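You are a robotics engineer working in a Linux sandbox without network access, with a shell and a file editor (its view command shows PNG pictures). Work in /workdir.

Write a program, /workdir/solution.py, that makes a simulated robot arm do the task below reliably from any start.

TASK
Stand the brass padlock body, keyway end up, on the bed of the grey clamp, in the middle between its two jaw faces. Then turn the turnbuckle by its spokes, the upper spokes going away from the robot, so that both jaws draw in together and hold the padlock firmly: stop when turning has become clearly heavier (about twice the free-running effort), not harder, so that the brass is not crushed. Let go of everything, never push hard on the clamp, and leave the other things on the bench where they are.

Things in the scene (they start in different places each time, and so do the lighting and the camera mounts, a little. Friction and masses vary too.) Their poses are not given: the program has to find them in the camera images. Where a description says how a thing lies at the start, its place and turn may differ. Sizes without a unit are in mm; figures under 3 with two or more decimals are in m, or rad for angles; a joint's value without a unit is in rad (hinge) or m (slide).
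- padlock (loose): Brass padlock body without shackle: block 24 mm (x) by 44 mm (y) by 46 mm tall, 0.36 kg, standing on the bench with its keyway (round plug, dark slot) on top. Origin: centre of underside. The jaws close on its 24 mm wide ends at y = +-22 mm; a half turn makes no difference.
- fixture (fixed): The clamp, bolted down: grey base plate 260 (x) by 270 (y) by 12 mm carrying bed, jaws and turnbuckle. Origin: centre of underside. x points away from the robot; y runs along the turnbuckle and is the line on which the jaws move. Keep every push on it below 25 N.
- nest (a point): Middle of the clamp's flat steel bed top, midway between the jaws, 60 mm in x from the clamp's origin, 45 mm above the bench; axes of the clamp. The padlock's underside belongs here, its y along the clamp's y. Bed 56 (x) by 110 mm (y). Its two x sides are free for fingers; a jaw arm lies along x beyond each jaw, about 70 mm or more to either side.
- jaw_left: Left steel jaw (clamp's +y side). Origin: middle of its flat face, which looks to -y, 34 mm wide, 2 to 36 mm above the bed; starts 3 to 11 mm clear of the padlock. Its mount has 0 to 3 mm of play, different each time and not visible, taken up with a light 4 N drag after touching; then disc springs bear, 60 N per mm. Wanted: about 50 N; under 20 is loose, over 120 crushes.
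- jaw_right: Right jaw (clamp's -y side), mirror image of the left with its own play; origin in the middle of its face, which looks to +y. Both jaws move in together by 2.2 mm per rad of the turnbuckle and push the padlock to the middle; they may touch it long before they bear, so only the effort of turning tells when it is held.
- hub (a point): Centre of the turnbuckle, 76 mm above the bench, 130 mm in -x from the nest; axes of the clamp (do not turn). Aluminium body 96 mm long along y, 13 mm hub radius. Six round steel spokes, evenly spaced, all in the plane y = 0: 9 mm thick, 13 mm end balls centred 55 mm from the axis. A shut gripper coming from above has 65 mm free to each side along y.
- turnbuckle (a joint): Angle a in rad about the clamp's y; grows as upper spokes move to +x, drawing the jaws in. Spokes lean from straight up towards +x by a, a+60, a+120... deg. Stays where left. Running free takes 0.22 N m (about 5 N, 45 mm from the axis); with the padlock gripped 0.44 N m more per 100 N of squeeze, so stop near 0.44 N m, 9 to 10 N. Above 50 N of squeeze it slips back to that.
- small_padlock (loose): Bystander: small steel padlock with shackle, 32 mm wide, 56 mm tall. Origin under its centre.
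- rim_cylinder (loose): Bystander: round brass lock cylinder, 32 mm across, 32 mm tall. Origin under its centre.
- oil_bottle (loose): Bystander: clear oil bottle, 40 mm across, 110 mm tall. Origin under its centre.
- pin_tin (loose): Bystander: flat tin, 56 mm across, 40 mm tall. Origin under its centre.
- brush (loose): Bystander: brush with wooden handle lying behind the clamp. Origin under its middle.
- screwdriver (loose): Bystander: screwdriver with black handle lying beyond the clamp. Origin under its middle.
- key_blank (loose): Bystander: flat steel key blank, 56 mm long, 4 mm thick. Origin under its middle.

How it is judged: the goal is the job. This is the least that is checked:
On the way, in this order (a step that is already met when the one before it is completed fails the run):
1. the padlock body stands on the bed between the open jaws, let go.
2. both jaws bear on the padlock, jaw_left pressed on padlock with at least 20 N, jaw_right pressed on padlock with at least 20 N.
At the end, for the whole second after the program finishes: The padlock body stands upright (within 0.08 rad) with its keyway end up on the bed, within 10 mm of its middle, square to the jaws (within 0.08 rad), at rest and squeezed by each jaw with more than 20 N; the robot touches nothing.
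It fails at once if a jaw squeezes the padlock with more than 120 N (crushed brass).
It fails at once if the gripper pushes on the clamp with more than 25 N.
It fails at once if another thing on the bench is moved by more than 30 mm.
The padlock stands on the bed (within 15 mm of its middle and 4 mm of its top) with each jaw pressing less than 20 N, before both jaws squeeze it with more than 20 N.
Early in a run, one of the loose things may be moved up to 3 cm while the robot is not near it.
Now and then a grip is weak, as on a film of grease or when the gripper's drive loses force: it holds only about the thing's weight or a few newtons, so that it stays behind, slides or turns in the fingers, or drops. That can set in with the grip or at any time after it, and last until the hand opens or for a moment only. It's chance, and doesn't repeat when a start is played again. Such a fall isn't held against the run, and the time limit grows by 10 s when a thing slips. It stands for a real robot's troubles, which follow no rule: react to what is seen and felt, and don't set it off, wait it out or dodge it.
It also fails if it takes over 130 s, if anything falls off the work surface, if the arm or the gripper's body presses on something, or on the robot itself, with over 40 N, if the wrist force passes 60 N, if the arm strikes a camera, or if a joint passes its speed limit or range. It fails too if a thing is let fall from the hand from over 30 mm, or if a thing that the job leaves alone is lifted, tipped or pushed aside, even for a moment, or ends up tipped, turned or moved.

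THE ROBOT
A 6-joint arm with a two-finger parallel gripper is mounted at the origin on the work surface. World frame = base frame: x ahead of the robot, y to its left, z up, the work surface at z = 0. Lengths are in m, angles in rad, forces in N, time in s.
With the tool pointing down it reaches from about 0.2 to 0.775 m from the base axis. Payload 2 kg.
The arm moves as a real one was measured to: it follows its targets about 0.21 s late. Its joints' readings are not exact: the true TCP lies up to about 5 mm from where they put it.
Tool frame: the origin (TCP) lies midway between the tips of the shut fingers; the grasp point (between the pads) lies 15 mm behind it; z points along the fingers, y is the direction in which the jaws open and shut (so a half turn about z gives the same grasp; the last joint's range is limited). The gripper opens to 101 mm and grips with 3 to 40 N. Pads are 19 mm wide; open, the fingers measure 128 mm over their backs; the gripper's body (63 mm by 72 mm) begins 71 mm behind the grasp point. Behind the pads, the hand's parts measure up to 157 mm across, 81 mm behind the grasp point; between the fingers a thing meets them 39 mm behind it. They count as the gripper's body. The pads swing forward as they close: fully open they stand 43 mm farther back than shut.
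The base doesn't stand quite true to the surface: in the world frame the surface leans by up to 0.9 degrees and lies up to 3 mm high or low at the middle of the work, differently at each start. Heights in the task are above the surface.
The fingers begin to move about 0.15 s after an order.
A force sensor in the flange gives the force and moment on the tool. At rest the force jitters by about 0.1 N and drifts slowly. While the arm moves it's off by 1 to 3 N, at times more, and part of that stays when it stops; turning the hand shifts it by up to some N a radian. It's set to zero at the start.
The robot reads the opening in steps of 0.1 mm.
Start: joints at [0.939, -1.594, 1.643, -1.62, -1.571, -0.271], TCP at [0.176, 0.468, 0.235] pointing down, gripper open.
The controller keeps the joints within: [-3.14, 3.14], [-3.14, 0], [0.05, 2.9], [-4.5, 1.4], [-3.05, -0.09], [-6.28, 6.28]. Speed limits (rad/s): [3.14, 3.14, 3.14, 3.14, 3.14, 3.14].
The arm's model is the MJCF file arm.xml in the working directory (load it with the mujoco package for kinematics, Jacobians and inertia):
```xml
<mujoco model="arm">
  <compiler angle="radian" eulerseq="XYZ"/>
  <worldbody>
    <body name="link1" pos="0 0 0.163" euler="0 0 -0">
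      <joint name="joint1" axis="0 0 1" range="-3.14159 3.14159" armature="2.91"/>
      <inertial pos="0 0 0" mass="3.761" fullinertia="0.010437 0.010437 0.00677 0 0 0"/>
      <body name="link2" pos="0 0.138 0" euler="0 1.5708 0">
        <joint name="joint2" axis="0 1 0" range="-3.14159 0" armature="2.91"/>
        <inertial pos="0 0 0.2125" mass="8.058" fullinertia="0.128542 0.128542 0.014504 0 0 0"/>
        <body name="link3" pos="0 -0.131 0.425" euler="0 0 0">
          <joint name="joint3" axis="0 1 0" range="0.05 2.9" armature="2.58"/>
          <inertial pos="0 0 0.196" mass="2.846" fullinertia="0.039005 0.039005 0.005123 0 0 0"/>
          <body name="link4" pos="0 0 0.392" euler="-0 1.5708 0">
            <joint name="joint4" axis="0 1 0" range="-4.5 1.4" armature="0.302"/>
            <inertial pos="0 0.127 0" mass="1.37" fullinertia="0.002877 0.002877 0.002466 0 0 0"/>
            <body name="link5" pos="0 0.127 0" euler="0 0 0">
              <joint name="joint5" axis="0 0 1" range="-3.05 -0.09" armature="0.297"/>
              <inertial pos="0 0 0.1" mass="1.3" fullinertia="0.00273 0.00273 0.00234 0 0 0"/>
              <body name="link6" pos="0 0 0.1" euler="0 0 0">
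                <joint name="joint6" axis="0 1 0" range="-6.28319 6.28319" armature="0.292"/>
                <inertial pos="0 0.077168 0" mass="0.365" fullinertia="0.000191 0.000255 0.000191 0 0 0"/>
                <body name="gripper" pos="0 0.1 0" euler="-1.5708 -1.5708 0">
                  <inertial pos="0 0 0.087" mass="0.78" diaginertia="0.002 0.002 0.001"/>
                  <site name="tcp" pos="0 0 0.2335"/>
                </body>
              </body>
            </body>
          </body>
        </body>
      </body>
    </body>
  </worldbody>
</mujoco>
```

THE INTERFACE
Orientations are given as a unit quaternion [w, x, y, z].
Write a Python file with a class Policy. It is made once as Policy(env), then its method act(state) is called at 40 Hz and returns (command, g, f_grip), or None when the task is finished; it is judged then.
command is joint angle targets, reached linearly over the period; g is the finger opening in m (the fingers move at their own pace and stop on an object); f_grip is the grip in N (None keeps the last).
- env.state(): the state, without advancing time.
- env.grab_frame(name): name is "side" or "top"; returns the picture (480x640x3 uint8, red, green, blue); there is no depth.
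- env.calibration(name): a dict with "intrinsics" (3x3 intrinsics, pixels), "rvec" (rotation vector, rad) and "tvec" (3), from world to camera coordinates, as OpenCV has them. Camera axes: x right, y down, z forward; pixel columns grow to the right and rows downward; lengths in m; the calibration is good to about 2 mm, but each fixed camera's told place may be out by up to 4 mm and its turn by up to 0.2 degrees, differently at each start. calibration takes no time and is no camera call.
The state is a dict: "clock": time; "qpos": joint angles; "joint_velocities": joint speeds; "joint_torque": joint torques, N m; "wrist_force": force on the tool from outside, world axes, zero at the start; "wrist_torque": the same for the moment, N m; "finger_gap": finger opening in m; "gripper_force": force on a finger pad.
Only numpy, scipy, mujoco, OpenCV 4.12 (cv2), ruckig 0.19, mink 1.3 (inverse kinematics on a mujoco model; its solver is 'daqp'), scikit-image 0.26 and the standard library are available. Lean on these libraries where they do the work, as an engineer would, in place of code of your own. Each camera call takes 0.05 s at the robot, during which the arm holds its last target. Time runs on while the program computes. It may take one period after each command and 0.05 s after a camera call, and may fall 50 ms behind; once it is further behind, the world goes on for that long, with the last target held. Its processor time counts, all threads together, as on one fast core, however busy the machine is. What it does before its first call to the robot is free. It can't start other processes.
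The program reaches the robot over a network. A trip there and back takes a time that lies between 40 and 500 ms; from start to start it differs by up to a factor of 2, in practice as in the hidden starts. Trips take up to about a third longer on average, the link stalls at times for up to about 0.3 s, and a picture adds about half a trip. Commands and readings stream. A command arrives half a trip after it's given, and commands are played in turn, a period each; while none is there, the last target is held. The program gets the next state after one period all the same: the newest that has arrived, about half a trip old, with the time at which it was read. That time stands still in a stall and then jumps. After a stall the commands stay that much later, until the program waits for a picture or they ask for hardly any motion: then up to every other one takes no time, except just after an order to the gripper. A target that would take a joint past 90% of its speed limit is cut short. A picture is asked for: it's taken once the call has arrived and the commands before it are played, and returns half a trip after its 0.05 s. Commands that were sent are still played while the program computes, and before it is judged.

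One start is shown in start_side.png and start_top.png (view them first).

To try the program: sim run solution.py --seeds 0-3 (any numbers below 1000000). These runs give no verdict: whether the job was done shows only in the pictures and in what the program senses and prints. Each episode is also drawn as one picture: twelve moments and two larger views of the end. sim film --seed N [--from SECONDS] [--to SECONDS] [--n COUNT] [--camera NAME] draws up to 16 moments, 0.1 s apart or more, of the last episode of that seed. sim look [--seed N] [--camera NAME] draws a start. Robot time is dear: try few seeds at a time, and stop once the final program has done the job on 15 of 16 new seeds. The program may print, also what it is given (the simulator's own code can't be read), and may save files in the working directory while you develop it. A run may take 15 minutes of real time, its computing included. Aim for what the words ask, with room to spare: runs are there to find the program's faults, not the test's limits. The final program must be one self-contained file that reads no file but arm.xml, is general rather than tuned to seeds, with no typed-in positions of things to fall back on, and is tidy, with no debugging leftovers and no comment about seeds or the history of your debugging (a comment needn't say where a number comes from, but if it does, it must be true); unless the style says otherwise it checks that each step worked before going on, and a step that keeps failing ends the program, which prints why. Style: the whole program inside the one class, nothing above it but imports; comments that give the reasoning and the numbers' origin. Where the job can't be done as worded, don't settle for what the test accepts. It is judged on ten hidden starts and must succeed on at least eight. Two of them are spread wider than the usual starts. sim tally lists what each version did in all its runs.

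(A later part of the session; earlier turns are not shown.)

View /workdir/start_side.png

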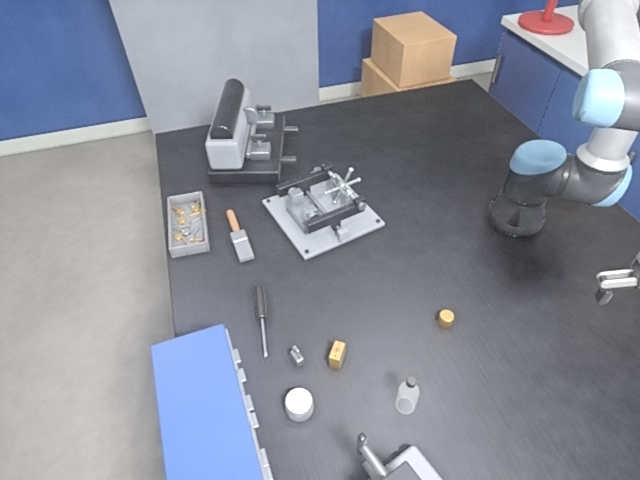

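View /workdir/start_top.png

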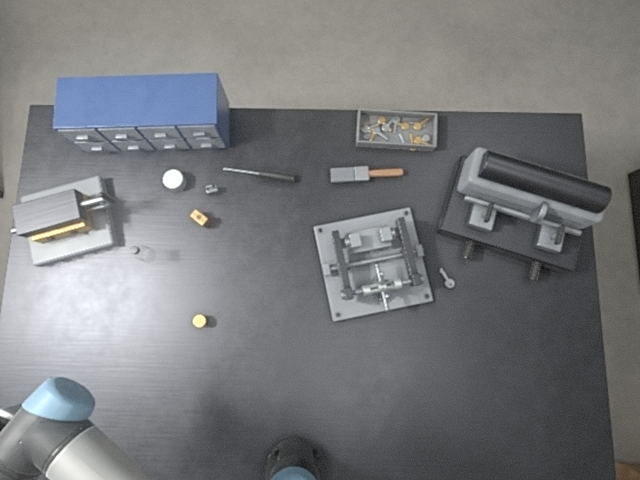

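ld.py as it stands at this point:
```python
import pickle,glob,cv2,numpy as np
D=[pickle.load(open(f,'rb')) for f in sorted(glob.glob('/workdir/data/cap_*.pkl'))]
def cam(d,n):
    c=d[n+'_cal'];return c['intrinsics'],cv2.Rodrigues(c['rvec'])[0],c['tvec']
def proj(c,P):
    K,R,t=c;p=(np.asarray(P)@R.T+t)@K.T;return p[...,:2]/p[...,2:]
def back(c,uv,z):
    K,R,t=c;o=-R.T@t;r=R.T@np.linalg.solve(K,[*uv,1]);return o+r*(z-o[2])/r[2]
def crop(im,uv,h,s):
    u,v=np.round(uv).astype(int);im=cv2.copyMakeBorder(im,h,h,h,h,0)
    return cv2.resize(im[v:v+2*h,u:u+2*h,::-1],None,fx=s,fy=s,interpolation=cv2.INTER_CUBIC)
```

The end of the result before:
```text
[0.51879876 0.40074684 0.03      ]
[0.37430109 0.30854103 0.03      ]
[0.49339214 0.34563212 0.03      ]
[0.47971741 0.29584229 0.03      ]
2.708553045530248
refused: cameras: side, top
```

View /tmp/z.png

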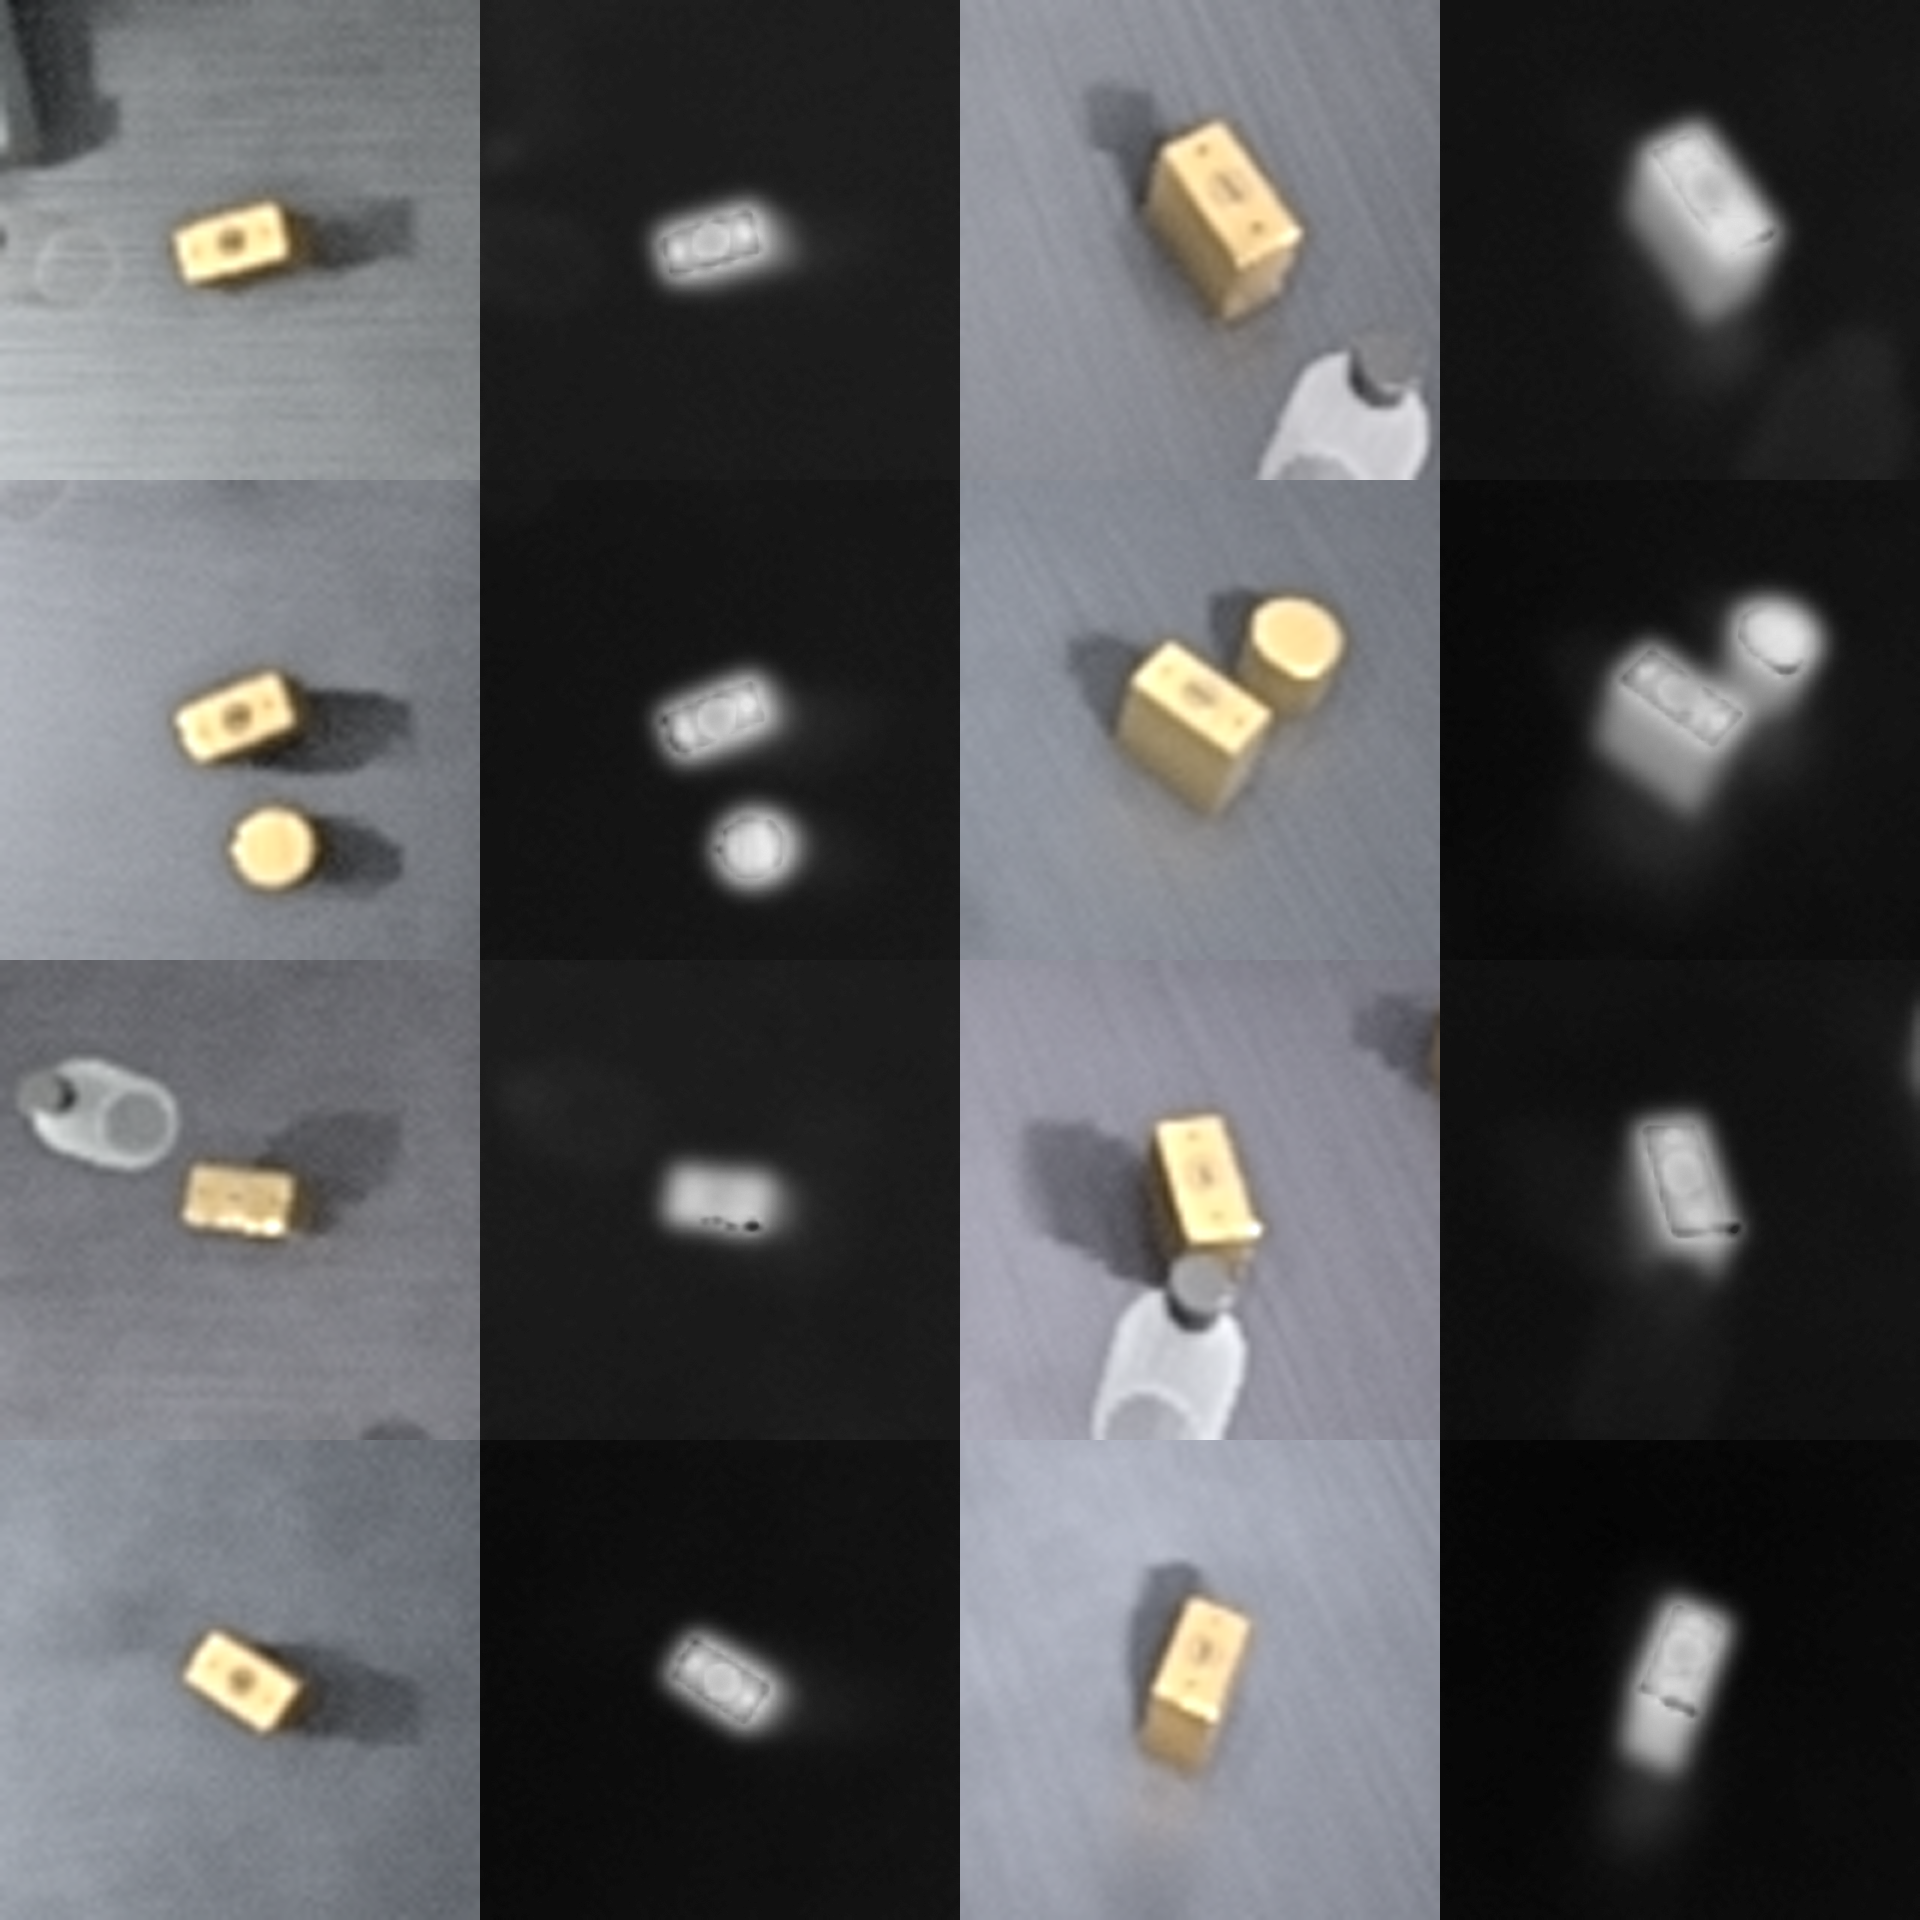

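```bash
cd /workdir; cat > v1.py <<'E'
from ld import *
import time
from scipy.ndimage import map_coordinates
from scipy.optimize import least_squares
cv2.setNumThreads(1)
def Rz(a): c,s=np.cos(a),np.sin(a);return np.array([[c,-s,0],[s,c,0],[0,0,1]])
def rect(im,c,o,ex,ey,shape):
    K,R,t=c;H=K@np.c_[R@ex,R@ey,R@o+t]
    return cv2.warpPerspective(im,H,shape,flags=cv2.INTER_LINEAR|cv2.WARP_INVERSE_MAP)
def coarse(d):
    g=cv2.cvtColor(d['top'][0],cv2.COLOR_RGB2GRAY).astype('f4');g=np.log(cv2.GaussianBlur(g,(0,0),.8)+10)
    s=.004;o=np.array([.1,-.6,.012])
    r=rect(g,cam(d,'top'),o,np.array([s,0,0]),np.array([0,s,0]),(225,300))
    r=r-cv2.GaussianBlur(r,(0,0),4);r=np.clip(r,-.2,.2)
    n=52;X,Y=np.meshgrid(np.arange(-n,n+1)*s,np.arange(-n,n+1)*s);best=[]
    for a in np.radians(np.arange(-44,45,2)):
        x=np.cos(a)*X+np.sin(a)*Y;y=-np.sin(a)*X+np.cos(a)*Y
        e=np.maximum(abs(x)-.13,abs(y)-.135)
        T=(-e/.005*np.exp(-.5*(e/.005)**2)).astype('f4')
        m=cv2.matchTemplate(r,T,cv2.TM_CCORR)/abs(T).sum();_,v,_,l=cv2.minMaxLoc(m)
        best.append((v,o[0]+(l[0]+n)*s,o[1]+(l[1]+n)*s,a))
    return max(best)
if __name__=='__main__':
  out=[];P=[]
  for d in D:
    t=time.time();b=coarse(d);print(np.round(b,3),time.time()-t);P.append(b)
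    R=Rz(b[3]);s=.0007
    out.append(rect(d['top'][0],cam(d,'top'),np.array([b[1],b[2],.012])+R@[.168,.168,0],R@[0,-s,0],R@[-s,0,0],(480,480))[...,::-1])
  cv2.imwrite('/tmp/z.png',cv2.vconcat([cv2.hconcat(out[i*4:i*4+4]) for i in range(4)]))
  out=[crop(d['side'][0],proj(cam(d,'side'),[b[1],b[2],.04]),60,4) for d,b in zip(D,P)]
  cv2.imwrite('/tmp/z2.png',cv2.vconcat([cv2.hconcat(out[i*4:i*4+4]) for i in range(4)]))
E
python v1.py
```

View /tmp/z.png

View /tmp/z2.png

```text
[ 0.173  0.552 -0.064 -0.209] 0.061008453369140625
[ 0.111  0.624 -0.004  0.209] 0.05743074417114258
[ 0.164  0.444 -0.244 -0.175] 0.05791807174682617
[ 0.171  0.5   -0.148  0.035] 0.058504343032836914
[ 0.17   0.544  0.032 -0.105] 0.05842113494873047
[ 0.163  0.544 -0.052 -0.175] 0.05898571014404297
[ 0.171  0.544 -0.036  0.14 ] 0.0601956844329834
[ 0.169  0.644 -0.096 -0.105] 0.05914759635925293
[ 0.154  0.54  -0.148 -0.035] 0.058405399322509766
[ 0.167  0.64  -0.092  0.14 ] 0.059796810150146484
[ 0.166  0.608 -0.088 -0.209] 0.06067991256713867
[ 0.153  0.548 -0.112 -0.14 ] 0.05996561050415039
[ 0.173  0.544 -0.04  -0.14 ] 0.05686330795288086
[ 0.146  0.588  0.036 -0.105] 0.05707979202270508
[ 0.161  0.612 -0.004  0.175] 0.056732892990112305
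[ 0.14   0.648 -0.052 -0.209] 0.057601213455200195
```

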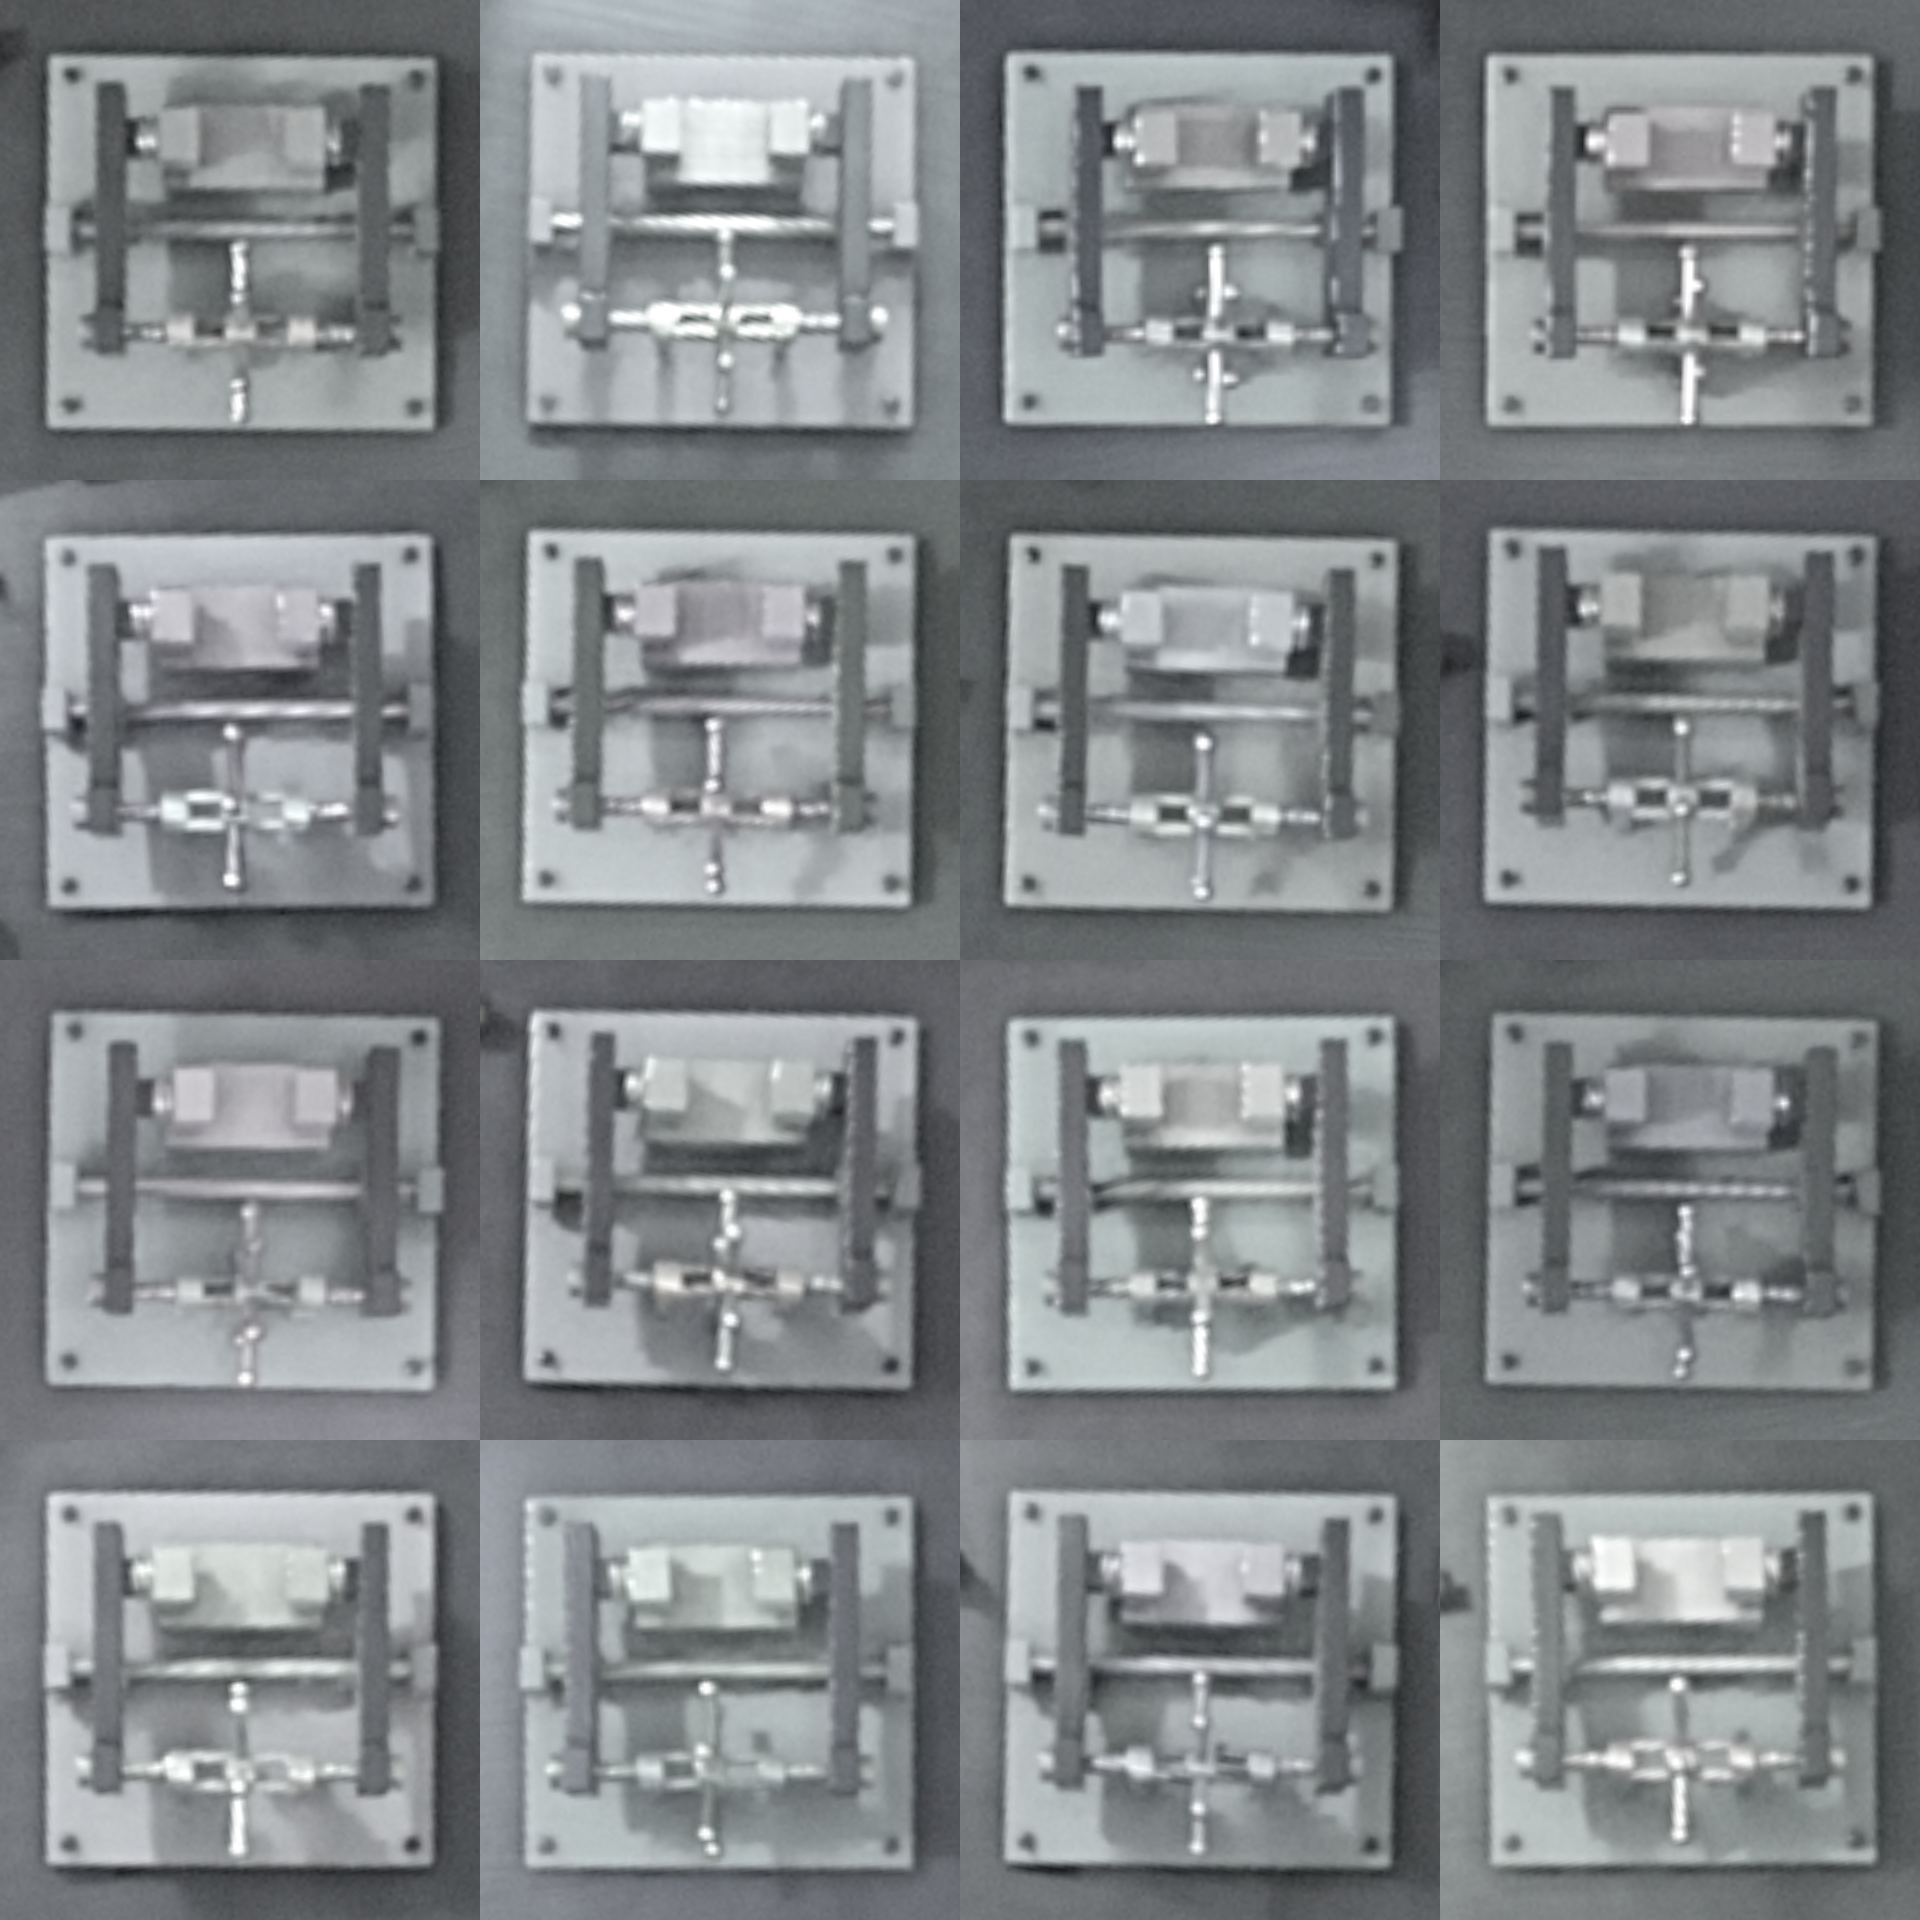

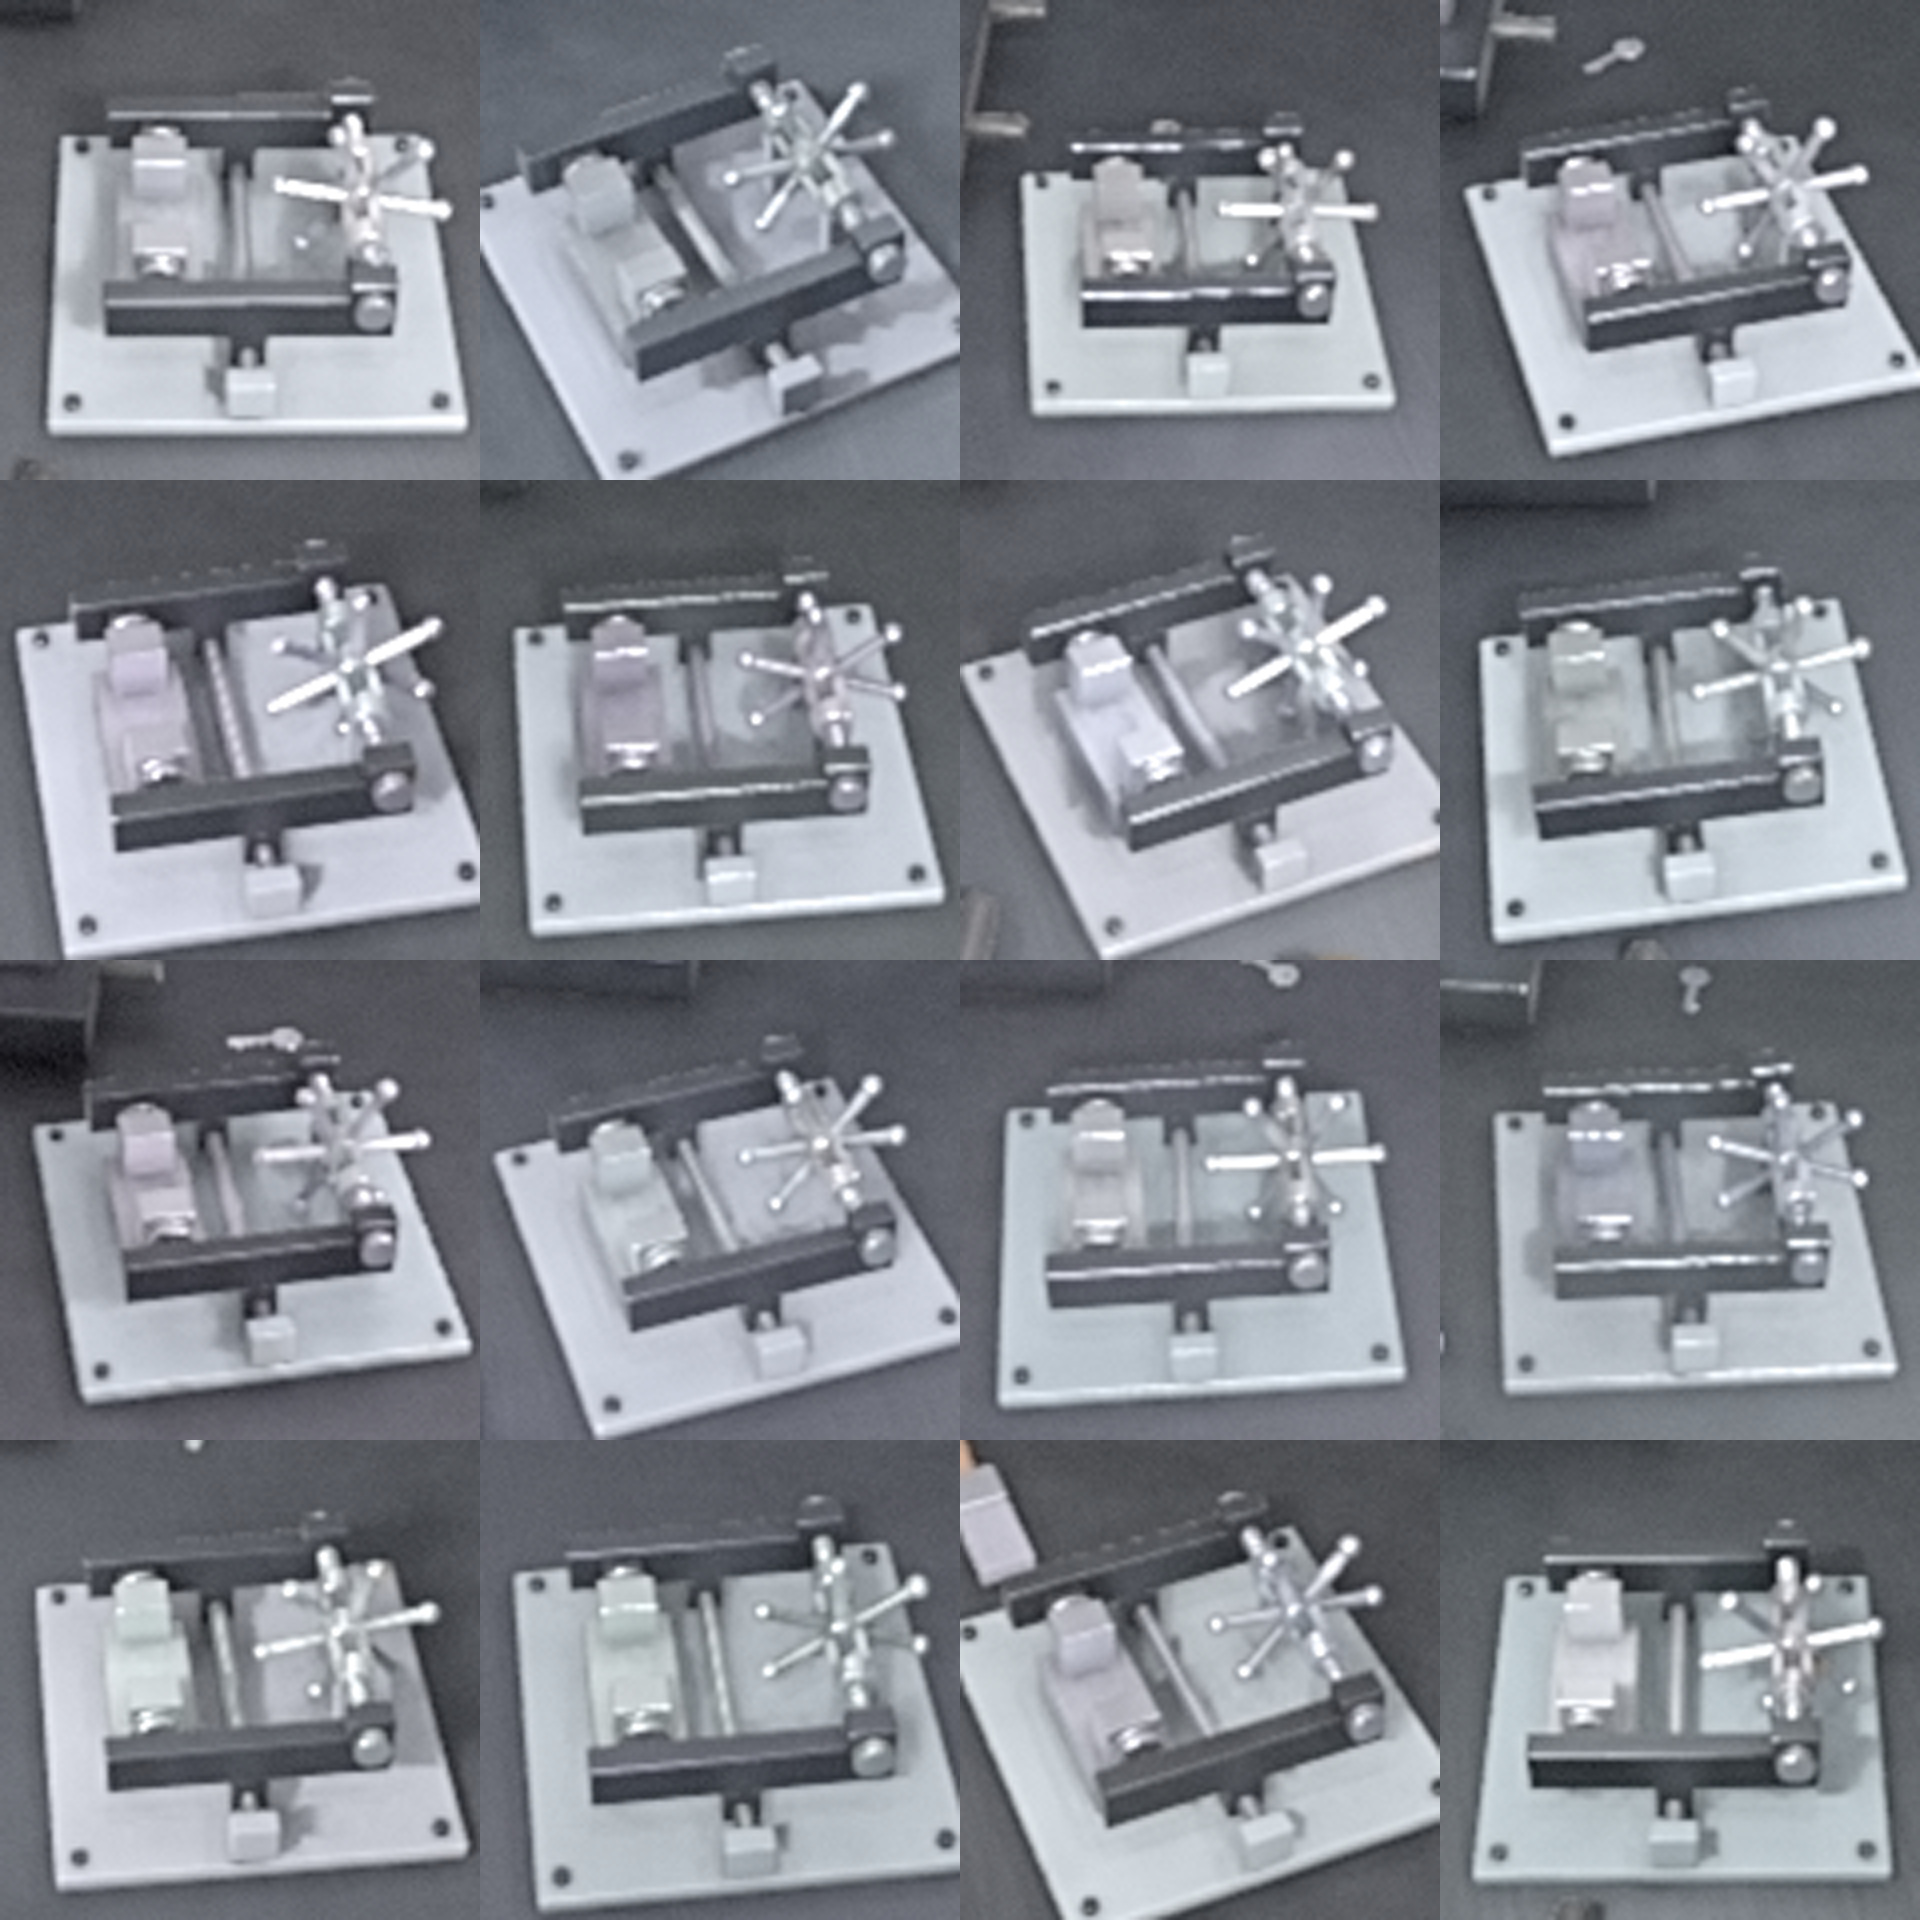

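```bash
cd /workdir; cat > v2.py <<'E'
from v1 import *
from scipy.spatial.transform import Rotation as Rot
def bolts(im,c,P,reach=5):
    g=np.log(cv2.cvtColor(im,cv2.COLOR_RGB2GRAY).astype('f4')+10)
    b=cv2.GaussianBlur(cv2.morphologyEx(g,cv2.MORPH_BLACKHAT,cv2.getStructuringElement(cv2.MORPH_ELLIPSE,(9,9))),(0,0),1.2)
    out=[]
    for uv in proj(c,P):
        u,v=np.round(uv).astype(int);w=b[v-reach:v+reach+1,u-reach:u+reach+1]
        j,i=np.unravel_index(w.argmax(),w.shape);u+=i-reach;v+=j-reach
        p=lambda l,m,r:.5*(l-r)/(l-2*m+r)
        out.append([u+p(*b[v,u-1:u+2]),v+p(*b[v-1:v+2,u]),b[v,u]])
    return np.array(out)
S=np.array([[1,1],[1,-1],[-1,1],[-1,-1]])
if __name__=='__main__':
  obs=[];C=[]
  for d in D:
    b=coarse(d);C.append(b[1:])
    P=np.c_[S*[.115,.12],[.014]*4]@Rz(b[3]).T+[b[1],b[2],0]
    obs.append([bolts(d[n][0],cam(d,n),P) for n in('top','side')])
  for d,o,c in zip(D,obs,C):
    r=[]
    for n,oo in zip(('top','side'),o):
        def f(p): return (proj(cam(d,n),np.c_[S*[.115,.12],[.014]*4]@Rz(p[2]).T+[p[0],p[1],p[3]])-oo[:,:2]).ravel()
        s=least_squares(f,[*c,0],loss='cauchy',f_scale=.3,x_scale=.01);print(n,(s.x*1e3).round(1),s.fun.round(2),oo[:,2].round(2))
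E
python v2.py
```

```text
top [ 550.2  -66.3 -214.8    1.6] [ 0.16  0.24  0.02 -0.43 -0.16 -0.   -0.02 -0.  ] [0.6  0.42 0.5  0.45]
side [ 543.4  -71.  -213.7   -4.2] [ 0.18  0.17  0.05 -0.49 -0.25  0.14 -0.03 -0.26] [0.53 0.53 0.52 0.39]
top [624.2  -6.  199.1  -8.8] [ 0.01 -0.02 -0.05  0.02 -4.69 -6.23  0.05  0.01] [0.28 0.27 0.44 0.26]
side [626.5 -11.8 201.5  -2.4] [ 0.15 -0.06 -0.13 -0.07 -0.04  0.13  4.42  5.29] [0.5  0.45 0.39 0.4 ]
top [ 445.2 -245.5 -181.2   -4.4] [-0.07  0.07  0.01  0.08 -0.07 -0.13  0.14 -0.03] [0.59 0.59 0.48 0.31]
side [ 441.5 -248.2 -213.    -8.7] [ 0.05 -1.58 -0.25  1.79 -0.04 -0.06  0.19  1.12] [0.43 0.44 0.41 0.33]
top [ 500.4 -149.8   36.    -1.5] [ 0.1   0.11 -0.1  -0.03 -0.26 -0.1   0.24  0.02] [0.49 0.51 0.41 0.29]
side [ 4.991e+02 -1.459e+02  3.240e+01 -2.000e-01] [-0.07  0.13  0.08 -0.05  0.02 -0.54 -5.22  1.31] [0.66 0.43 0.52 0.48]
top [543.4  31.7 -98.2  -2.1] [-0.15 -0.12  0.07  0.12  0.14  0.05 -0.07 -0.05] [0.39 0.49 0.52 0.42]
side [ 543.2   29.5 -102.7   -3.2] [ 0.06  0.14  0.55 -0.5  -0.07  0.86 -0.16 -0.13] [0.54 0.46 0.65 0.36]
top [ 545.8  -53.  -187.4   -1. ] [ 0.05 -0.14 -0.02 -0.06  0.13  0.18 -0.49  0.03] [0.49 0.42 0.47 0.46]
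side [ 549.8  -50.3 -180.1    2.7] [-0.06 -0.19 -9.62  4.49  0.28  0.03 -0.11  0.11] [0.54 0.51 0.57 0.46]
top [ 5.429e+02 -3.840e+01  1.245e+02  1.000e-01] [ 0.04  0.03 -0.01  0.02 -0.08  0.    0.05 -0.05] [0.59 0.48 0.53 0.48]
side [540.5 -40.5 127.6   1.2] [ 0.15 -0.1  -0.11 -0.03 -0.04  0.29  9.96 -2.44] [0.41 0.42 0.45 0.44]
top [ 6.458e+02 -9.800e+01 -1.201e+02 -4.000e-01] [ 0.06  0.25  0.08 -0.14 -0.09 -0.02 -0.04 -0.01] [0.52 0.48 0.57 0.58]
side [ 645.3 -105.9 -119.4  -10.3] [ 1.36 -0.02 -0.14  5.29 -0.06 -0.01  0.14  0.02] [0.63 0.55 0.49 0.48]
top [ 540.3 -150.6  -51.8    2.9] [-0.02  0.09  0.11 -0.22  0.08 -0.01 -0.38  0.07] [0.43 0.57 0.43 0.35]
side [ 541.  -147.   -54.4    2.2] [ 0.17 -0.12 -0.14 -0.43  0.02  0.23 -0.06  0.12] [0.57 0.49 0.57 0.44]
top [641.8 -93.5 123.3  -2.5] [ 0.03  0.08  6.85 -4.35 -0.09 -0.03  0.04 -0.03] [0.52 0.54 0.51 0.59]
side [638.4 -90.9 127.9  -6. ] [ 0.11 -0.15 -0.12 -0.27  0.08  0.21 -0.11  0.2 ] [0.53 0.44 0.53 0.47]
top [ 606.   -90.4 -204.4   -0.9] [-0.04  0.04 -0.02  0.04 -0.04 -0.1   0.1   0.01] [0.46 0.5  0.46 0.42]
side [ 613.6  -90.  -211.    -0.9] [-0.02 -0.01 -8.1   3.18  0.01 -0.03  4.29  4.67] [0.47 0.62 0.44 0.13]
top [ 547.6 -115.  -156.3   -1.1] [ 0.07  0.01  0.03 -0.34  0.06  0.08 -0.36  0.06] [0.45 0.28 0.47 0.31]
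side [ 546.1 -109.8 -151.5   -0.7] [ 0.18 -0.1  -0.13 -0.52  0.    0.44 -0.05  0.08] [0.42 0.34 0.42 0.39]
top [ 543.9  -41.1 -142.1   -0. ] [-0.03  0.04 -0.08  0.04 -0.04 -0.17  0.2   0.06] [0.43 0.51 0.5  0.61]
side [ 545.8  -39.2 -140.2    5.2] [-0.19  0.02  0.07  0.13  0.06 -0.49  3.63  3.83] [0.57 0.5  0.62 0.19]
top [ 587.    36.  -104.5   -1. ] [-0.05 -0.03 -0.04  0.02  0.06 -0.05  0.03  0.07] [0.32 0.41 0.34 0.34]
side [580.6  32.  -97.7  -3.1] [ 0.68 -0.05 -0.12 -0.07 -0.03  0.1   7.44  4.35] [0.61 0.48 0.62 0.54]
top [613.4  -5.  161.7  -1.9] [ -0.05  -0.08  -0.05   0.2  -10.71  -6.78   0.11  -0.05] [0.42 0.44 0.62 0.54]
side [616.2  -9.1 159.6  -0.9] [-0.08  0.05  0.01  0.33 -0.06 -0.19  0.4  -0.06] [0.65 0.54 0.68 0.69]
top [ 649.3  -54.4 -199.8   -3.5] [ 0.02 -0.02  0.07 -0.05  0.05  0.11 -0.58 -0.03] [0.35 0.48 0.37 0.3 ]
side [ 646.3  -56.9 -201.    -6.2] [ 8.000e-02 -0.000e+00 -3.667e+01  3.880e+00 -9.000e-02  1.200e-01
  1.000e-02 -2.000e-01] [0.47 0.57 0.52 0.36]
```

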